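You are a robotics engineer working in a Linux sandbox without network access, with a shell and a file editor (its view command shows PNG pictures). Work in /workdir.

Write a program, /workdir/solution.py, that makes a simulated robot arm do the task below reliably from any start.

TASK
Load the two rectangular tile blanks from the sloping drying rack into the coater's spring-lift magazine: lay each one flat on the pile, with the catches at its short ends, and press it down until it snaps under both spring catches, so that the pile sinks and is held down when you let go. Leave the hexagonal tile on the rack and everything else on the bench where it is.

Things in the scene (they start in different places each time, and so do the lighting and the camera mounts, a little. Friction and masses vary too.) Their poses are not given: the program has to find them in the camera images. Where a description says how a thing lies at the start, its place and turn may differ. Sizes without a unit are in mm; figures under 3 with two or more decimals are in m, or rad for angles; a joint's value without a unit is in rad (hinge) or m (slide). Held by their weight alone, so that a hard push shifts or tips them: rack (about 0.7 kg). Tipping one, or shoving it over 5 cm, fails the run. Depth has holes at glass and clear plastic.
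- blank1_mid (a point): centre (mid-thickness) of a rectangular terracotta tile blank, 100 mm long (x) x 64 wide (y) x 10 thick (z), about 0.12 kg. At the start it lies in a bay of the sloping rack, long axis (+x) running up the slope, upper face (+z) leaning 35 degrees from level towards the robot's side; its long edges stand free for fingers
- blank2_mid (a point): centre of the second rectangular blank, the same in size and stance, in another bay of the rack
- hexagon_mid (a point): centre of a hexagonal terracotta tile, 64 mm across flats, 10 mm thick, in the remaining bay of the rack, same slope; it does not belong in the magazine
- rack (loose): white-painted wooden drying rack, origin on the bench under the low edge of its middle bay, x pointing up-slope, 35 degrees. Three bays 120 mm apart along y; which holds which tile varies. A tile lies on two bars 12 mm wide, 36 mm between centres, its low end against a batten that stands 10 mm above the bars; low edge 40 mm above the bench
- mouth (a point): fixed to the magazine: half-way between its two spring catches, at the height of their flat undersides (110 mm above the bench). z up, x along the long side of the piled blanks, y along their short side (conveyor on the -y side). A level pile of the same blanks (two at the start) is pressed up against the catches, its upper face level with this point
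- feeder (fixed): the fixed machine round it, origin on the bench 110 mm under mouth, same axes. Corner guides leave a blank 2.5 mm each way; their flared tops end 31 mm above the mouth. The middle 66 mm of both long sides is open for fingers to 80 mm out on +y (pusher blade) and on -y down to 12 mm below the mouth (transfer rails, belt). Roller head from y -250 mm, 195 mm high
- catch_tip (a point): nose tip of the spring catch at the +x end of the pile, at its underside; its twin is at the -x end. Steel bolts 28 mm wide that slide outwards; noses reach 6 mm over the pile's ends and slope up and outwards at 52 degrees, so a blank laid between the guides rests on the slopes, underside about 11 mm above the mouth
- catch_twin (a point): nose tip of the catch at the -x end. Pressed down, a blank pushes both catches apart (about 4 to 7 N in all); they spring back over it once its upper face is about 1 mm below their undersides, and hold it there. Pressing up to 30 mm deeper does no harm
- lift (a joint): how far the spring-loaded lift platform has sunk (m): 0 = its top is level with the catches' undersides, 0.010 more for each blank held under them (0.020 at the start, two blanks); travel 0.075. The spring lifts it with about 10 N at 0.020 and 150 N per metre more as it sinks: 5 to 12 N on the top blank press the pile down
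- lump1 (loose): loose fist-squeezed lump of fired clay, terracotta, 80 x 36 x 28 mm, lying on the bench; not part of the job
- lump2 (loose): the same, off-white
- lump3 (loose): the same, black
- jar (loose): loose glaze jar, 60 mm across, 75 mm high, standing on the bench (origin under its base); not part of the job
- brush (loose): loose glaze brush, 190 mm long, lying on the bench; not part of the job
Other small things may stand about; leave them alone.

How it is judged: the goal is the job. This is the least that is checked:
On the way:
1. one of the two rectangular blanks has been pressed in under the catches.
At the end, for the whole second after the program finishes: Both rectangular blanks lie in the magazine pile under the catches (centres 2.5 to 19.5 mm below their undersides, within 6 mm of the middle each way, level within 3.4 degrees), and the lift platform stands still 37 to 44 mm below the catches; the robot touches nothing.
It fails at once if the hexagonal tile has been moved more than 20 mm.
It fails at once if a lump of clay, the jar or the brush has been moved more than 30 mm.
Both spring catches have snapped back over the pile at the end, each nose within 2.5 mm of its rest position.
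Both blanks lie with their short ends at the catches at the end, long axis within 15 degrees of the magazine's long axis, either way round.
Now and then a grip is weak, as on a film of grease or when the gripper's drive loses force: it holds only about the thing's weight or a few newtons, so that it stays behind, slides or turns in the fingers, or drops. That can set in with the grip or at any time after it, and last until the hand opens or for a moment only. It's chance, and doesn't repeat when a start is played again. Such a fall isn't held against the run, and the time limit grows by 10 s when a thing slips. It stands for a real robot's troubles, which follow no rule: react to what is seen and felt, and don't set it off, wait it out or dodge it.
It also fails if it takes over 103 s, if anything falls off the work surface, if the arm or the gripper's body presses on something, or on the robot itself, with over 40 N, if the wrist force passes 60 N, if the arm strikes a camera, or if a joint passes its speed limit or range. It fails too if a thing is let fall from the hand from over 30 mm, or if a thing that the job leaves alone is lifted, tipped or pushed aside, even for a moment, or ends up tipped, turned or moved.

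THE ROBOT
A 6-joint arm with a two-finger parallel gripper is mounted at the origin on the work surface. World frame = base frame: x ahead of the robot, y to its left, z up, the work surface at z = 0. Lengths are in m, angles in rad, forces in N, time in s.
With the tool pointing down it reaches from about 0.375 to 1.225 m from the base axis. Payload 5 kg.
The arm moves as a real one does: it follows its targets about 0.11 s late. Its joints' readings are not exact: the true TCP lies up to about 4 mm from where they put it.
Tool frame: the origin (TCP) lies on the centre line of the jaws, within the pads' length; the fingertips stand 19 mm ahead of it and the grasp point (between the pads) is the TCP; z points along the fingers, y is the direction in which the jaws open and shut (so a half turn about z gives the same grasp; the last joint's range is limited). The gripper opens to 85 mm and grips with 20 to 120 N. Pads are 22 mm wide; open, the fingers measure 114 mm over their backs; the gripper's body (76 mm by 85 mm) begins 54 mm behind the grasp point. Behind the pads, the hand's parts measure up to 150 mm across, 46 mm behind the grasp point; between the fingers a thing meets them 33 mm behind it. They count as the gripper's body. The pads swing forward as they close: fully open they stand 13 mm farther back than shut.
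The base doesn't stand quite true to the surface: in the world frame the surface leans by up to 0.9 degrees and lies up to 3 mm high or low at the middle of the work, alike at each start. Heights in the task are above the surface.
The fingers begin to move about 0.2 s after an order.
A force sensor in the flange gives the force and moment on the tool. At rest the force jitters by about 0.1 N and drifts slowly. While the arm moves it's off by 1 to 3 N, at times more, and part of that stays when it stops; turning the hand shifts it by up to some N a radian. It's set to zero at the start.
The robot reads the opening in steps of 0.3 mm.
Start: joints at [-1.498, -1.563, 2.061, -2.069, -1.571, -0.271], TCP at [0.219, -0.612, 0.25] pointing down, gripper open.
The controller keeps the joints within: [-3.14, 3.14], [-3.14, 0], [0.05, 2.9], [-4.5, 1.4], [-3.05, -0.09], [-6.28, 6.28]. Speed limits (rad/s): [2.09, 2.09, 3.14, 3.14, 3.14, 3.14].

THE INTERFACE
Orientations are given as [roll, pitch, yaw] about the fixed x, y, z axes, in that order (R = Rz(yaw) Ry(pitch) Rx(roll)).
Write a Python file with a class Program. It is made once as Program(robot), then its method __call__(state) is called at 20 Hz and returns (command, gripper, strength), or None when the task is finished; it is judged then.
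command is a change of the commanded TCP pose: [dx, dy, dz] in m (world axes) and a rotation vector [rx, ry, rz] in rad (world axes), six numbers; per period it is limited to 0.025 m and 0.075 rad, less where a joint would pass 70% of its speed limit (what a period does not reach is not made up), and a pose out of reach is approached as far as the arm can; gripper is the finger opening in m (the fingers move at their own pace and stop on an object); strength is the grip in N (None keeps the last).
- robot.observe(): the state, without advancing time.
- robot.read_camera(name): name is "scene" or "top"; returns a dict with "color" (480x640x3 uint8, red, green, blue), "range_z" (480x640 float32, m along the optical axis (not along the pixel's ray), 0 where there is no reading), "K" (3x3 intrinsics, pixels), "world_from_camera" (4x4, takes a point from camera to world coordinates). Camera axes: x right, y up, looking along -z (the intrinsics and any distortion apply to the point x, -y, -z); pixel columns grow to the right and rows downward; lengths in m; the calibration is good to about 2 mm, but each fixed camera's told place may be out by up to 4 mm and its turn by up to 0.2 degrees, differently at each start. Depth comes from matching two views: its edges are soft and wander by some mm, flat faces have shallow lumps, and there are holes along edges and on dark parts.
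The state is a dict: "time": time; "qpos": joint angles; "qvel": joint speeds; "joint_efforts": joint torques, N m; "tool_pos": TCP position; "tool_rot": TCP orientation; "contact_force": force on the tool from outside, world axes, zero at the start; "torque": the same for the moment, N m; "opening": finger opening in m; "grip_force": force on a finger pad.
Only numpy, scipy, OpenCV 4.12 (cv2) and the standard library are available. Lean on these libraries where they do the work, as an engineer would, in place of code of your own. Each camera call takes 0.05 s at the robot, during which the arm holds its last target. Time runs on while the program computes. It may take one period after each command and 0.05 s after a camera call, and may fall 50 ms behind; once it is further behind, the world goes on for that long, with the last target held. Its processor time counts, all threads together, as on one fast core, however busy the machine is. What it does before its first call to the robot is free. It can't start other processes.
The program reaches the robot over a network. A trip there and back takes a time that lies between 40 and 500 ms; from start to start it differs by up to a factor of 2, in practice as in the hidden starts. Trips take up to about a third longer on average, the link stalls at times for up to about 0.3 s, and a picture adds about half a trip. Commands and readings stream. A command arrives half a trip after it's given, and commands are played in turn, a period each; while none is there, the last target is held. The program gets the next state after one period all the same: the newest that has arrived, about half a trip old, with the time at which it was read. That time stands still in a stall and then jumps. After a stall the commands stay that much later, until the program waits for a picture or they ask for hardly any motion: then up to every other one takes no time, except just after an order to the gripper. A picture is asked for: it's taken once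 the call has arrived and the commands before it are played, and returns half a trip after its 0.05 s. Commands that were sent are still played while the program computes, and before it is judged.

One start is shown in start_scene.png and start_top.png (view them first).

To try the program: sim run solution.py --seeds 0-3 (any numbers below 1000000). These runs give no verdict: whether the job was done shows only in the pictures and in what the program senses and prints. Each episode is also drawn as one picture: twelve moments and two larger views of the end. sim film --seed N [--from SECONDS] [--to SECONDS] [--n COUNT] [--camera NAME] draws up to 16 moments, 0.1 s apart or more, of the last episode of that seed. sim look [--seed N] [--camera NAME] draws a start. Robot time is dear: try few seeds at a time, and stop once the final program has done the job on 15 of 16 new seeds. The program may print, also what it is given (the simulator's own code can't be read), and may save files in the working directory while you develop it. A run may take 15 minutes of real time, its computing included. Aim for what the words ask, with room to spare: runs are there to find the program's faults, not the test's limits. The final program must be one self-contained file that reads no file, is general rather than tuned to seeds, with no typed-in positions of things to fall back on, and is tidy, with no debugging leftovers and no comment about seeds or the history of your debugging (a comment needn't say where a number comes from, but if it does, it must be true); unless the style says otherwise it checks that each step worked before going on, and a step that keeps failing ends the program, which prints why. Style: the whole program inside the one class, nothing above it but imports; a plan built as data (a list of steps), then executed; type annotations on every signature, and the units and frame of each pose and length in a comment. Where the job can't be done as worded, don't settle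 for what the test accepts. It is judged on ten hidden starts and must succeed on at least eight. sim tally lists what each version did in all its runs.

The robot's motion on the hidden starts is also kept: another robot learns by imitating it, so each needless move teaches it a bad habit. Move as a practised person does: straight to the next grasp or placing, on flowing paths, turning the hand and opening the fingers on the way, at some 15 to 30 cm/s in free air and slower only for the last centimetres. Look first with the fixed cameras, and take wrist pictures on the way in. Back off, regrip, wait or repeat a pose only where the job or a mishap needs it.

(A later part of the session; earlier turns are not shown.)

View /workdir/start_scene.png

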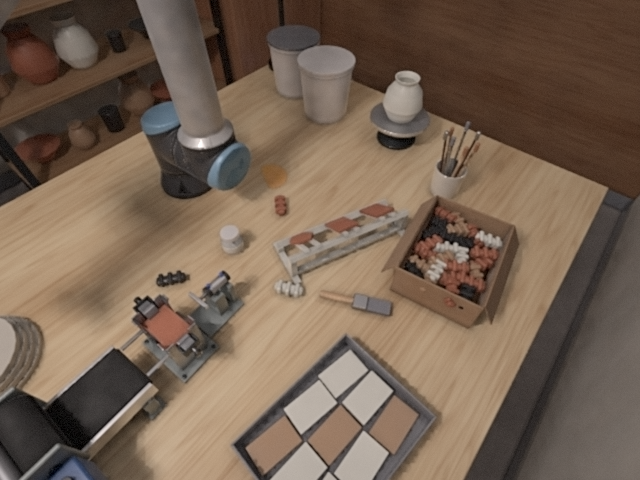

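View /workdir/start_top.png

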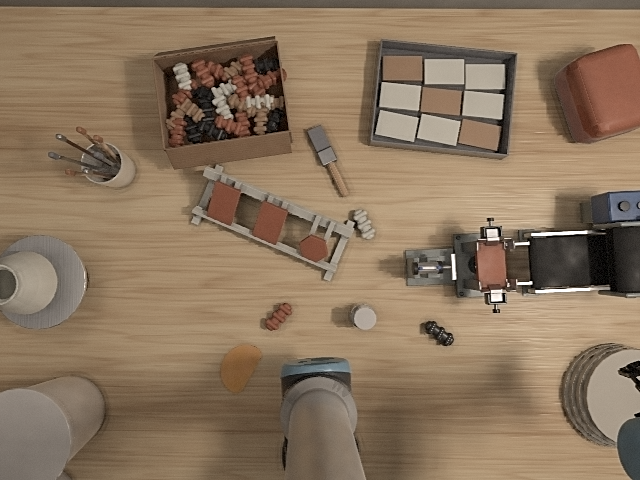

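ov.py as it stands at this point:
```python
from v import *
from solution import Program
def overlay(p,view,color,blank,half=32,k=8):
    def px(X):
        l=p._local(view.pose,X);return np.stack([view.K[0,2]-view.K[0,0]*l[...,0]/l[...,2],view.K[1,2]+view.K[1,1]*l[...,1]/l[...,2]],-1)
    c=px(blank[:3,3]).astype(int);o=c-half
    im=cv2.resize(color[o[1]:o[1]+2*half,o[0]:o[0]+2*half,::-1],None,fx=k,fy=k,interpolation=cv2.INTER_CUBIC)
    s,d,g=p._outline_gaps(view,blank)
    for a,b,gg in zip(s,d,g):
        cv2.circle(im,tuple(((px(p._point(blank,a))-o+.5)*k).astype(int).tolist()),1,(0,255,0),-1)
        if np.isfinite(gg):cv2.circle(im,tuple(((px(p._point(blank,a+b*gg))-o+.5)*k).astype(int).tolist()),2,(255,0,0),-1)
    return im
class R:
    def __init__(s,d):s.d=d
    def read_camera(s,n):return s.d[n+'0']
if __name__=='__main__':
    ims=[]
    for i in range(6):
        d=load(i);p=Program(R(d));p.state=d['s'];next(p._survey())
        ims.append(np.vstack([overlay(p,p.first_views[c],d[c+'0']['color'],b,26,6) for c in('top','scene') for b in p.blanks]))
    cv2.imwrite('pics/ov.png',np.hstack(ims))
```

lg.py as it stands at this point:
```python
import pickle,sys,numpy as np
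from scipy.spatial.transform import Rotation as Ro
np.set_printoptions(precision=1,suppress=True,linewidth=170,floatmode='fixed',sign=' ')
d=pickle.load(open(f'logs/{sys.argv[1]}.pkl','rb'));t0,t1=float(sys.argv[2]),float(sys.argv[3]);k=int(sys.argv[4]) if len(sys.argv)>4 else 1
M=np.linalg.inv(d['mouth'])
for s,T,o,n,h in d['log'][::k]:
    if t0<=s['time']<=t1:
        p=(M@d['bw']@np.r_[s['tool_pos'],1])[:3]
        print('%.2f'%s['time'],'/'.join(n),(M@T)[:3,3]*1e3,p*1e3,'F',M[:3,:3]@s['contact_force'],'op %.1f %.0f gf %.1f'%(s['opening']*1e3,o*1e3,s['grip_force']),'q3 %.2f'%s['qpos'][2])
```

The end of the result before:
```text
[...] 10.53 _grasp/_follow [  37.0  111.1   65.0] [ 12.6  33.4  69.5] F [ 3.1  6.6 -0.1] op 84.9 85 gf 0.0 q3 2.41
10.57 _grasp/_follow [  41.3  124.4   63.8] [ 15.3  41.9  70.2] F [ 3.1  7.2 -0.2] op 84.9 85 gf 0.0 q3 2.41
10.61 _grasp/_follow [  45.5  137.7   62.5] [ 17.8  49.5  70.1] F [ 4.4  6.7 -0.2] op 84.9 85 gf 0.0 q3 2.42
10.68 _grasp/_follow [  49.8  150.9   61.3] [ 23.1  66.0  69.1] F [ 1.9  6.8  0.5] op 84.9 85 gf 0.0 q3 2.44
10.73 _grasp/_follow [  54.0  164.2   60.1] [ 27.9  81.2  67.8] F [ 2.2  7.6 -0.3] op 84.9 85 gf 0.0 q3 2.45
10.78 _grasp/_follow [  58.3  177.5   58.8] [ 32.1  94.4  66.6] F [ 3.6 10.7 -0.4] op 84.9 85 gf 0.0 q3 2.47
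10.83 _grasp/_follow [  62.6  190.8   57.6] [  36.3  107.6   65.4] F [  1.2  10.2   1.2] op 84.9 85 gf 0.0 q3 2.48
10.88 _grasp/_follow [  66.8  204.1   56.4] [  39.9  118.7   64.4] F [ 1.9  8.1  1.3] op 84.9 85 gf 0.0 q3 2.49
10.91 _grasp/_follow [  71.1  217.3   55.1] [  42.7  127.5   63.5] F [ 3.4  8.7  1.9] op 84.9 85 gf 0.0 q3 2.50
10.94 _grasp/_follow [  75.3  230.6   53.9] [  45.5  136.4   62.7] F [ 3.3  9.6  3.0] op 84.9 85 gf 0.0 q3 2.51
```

```bash
cd /workdir; cat > hv.py <<'E'
import sys
from ov import *
from scipy.spatial.transform import Rotation as Ro
np.set_printoptions(precision=1,suppress=True,linewidth=170)
rows=[]
for tag in sys.argv[1:]:
    d=pickle.load(open(f'logs/{tag}.pkl','rb'));p=Program(None);p.camera_poses=d['cams'];p.bench_from_world=d['bw'];p.mouth=d['mouth']
    ims=[]
    for n,f,s,h in d['pics'][2:8]:
        p.state=s;v=p._view(n,f);g=p._tool()@h
        if p._holding():
            b,su=p._fit_blank([v],g,[.006]*3+[.01,.03,.01]);print(p._local(g,b[:3,3])*1e3,su)
            ims.append(overlay(p,v,f['color'],b,40,5))
        else: ims.append(overlay(p,v,f['color'],p.mouth@p._shift(0,0,-.005),40,5))
    rows.append(np.hstack((ims+[ims[0]*0]*5)[:5]))
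cv2.imwrite('pics/hv.png',np.vstack(rows))
E
python3 hv.py 404_288; python3 lg.py 404_288 16.5 19.5 2
```

View /workdir/pics/hv.png

```text
[-2.5 -3.4 -2.1] 0.3783783783783784
[-4.7 -2.7 -1.9] 0.4189189189189189
16.50 _press/_follow [  2.9  35.6  71.2] [  0.3  83.9  70.0] F [ 3.0  9.6 -1.7] op 62.6 50 gf 49.3 q3 2.46
16.60 _press/_follow [  3.9  16.9  70.5] [  0.9  73.3  70.3] F [ 3.3  9.8 -1.8] op 62.6 50 gf 49.3 q3 2.45
16.70 _press/_follow [  4.5   6.1  63.8] [  1.8  57.6  70.6] F [ 3.5 10.1 -1.8] op 62.6 50 gf 49.3 q3 2.43
16.80 _press/_follow [  4.7   2.8  52.5] [  3.0  37.0  71.1] F [ 3.5  8.6 -1.2] op 62.6 50 gf 49.3 q3 2.41
16.90 _press/_follow [  4.7   2.7  45.8] [  4.0  18.8  69.8] F [ 4.3  7.1 -0.7] op 62.6 50 gf 49.3 q3 2.40
16.99 _press/_follow [  4.7   2.7  42.2] [  4.5   8.3  64.0] F [ 2.9  7.5  0.4] op 62.6 50 gf 49.3 q3 2.39
17.06 _press/_follow [  4.7   2.7  38.7] [  4.7   4.7  57.4] F [ 3.0  7.5 -1.5] op 62.6 50 gf 49.3 q3 2.39
17.19 _press/_follow [  4.7   2.7  35.2] [  4.6   3.0  47.0] F [ 3.6  9.4 -2.6] op 62.6 50 gf 49.3 q3 2.40
17.29 _press/_follow [  4.7   2.7  31.7] [  4.6   2.8  42.7] F [ 3.6  7.8 -1.3] op 62.6 50 gf 49.3 q3 2.41
17.40 _press/_follow [  4.7   2.7  28.2] [  4.6   2.8  38.7] F [ 3.4  7.9 -1.4] op 62.6 50 gf 49.3 q3 2.41
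17.49 _press/_follow [  4.7   2.7  24.7] [  4.7   2.8  35.5] F [ 4.0  8.1 -1.1] op 62.6 50 gf 49.3 q3 2.42
17.59 _press/_follow [  4.7   2.7  21.2] [  4.7   2.8  32.0] F [ 3.6  8.9 -1.1] op 62.6 50 gf 49.3 q3 2.42
17.70 _press/_follow [  4.7   2.7  17.7] [  4.7   2.7  28.2] F [ 1.7  9.5  1.1] op 62.6 50 gf 49.6 q3 2.42
17.80 _press/_follow [  4.7   2.7  14.2] [  4.7   2.6  24.9] F [ 1.3  8.9  3.6] op 62.6 50 gf 49.8 q3 2.43
17.88 _press/_follow [  4.7   2.7  10.7] [  4.8   2.4  22.5] F [ 3.4  8.2  5.8] op 62.6 50 gf 50.0 q3 2.43
18.00 _press/_follow [ 4.7  2.7  7.2] [  4.9   2.3  18.2] F [ 4.5  8.6  4.2] op 62.6 50 gf 49.8 q3 2.43
18.08 _press/_follow [ 4.7  2.7  3.7] [  4.8   2.5  15.1] F [  3.3  10.2   6.7] op 62.6 50 gf 50.3 q3 2.44
18.19 _press/_follow [ 4.7  2.7  1.0] [  4.8   2.5  11.4] F [  3.0  10.3   8.0] op 62.6 50 gf 50.3 q3 2.44
18.28 _press/_follow [ 4.7  2.7 -0.1] [ 4.8  2.5  8.2] F [  2.6  10.9   8.4] op 62.6 50 gf 50.4 q3 2.44
18.39 _press/_wait [ 4.7  2.7 -0.1] [ 4.8  2.5  4.5] F [  3.5  10.0   7.1] op 62.6 85 gf 50.3 q3 2.45
18.49 _press/_wait [ 4.7  2.7 -0.1] [ 4.9  2.5  1.8] F [  2.3  10.4   8.0] op 62.6 85 gf 50.4 q3 2.45
18.57 _press/_wait [ 4.7  2.7 -0.1] [ 4.8  2.5  0.6] F [  2.8  10.3   7.6] op 62.6 85 gf 50.4 q3 2.45
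18.70 _press/_wait [ 4.7  2.7 -0.1] [ 4.9  2.5  0.2] F [  2.9  10.6   8.0] op 62.6 85 gf 50.4 q3 2.45
19.06 _withdraw/_follow [ 4.7  2.7  0.2] [ 4.7  2.7 -0.1] F [ 3.6  8.4  0.2] op 84.9 85 gf 0.0 q3 2.45
19.16 _withdraw/_follow [ 4.7  2.7  3.9] [ 4.7  2.7 -0.1] F [ 3.6  8.2  0.2] op 84.9 85 gf 0.0 q3 2.45
19.26 _withdraw/_follow [  4.7   2.7  14.3] [ 4.7  2.7 -0.1] F [ 3.5  7.8 -0.0] op 84.9 85 gf 0.0 q3 2.45
19.36 _withdraw/_follow [  4.7   2.7  31.8] [ 4.7  2.8  0.8] F [ 3.6  8.3 -0.8] op 84.9 85 gf 0.0 q3 2.45
19.44 _withdraw/_follow [  4.7   2.7  56.1] [ 4.6  2.8  4.1] F [ 3.8  8.1 -1.4] op 84.9 85 gf 0.0 q3 2.45
```

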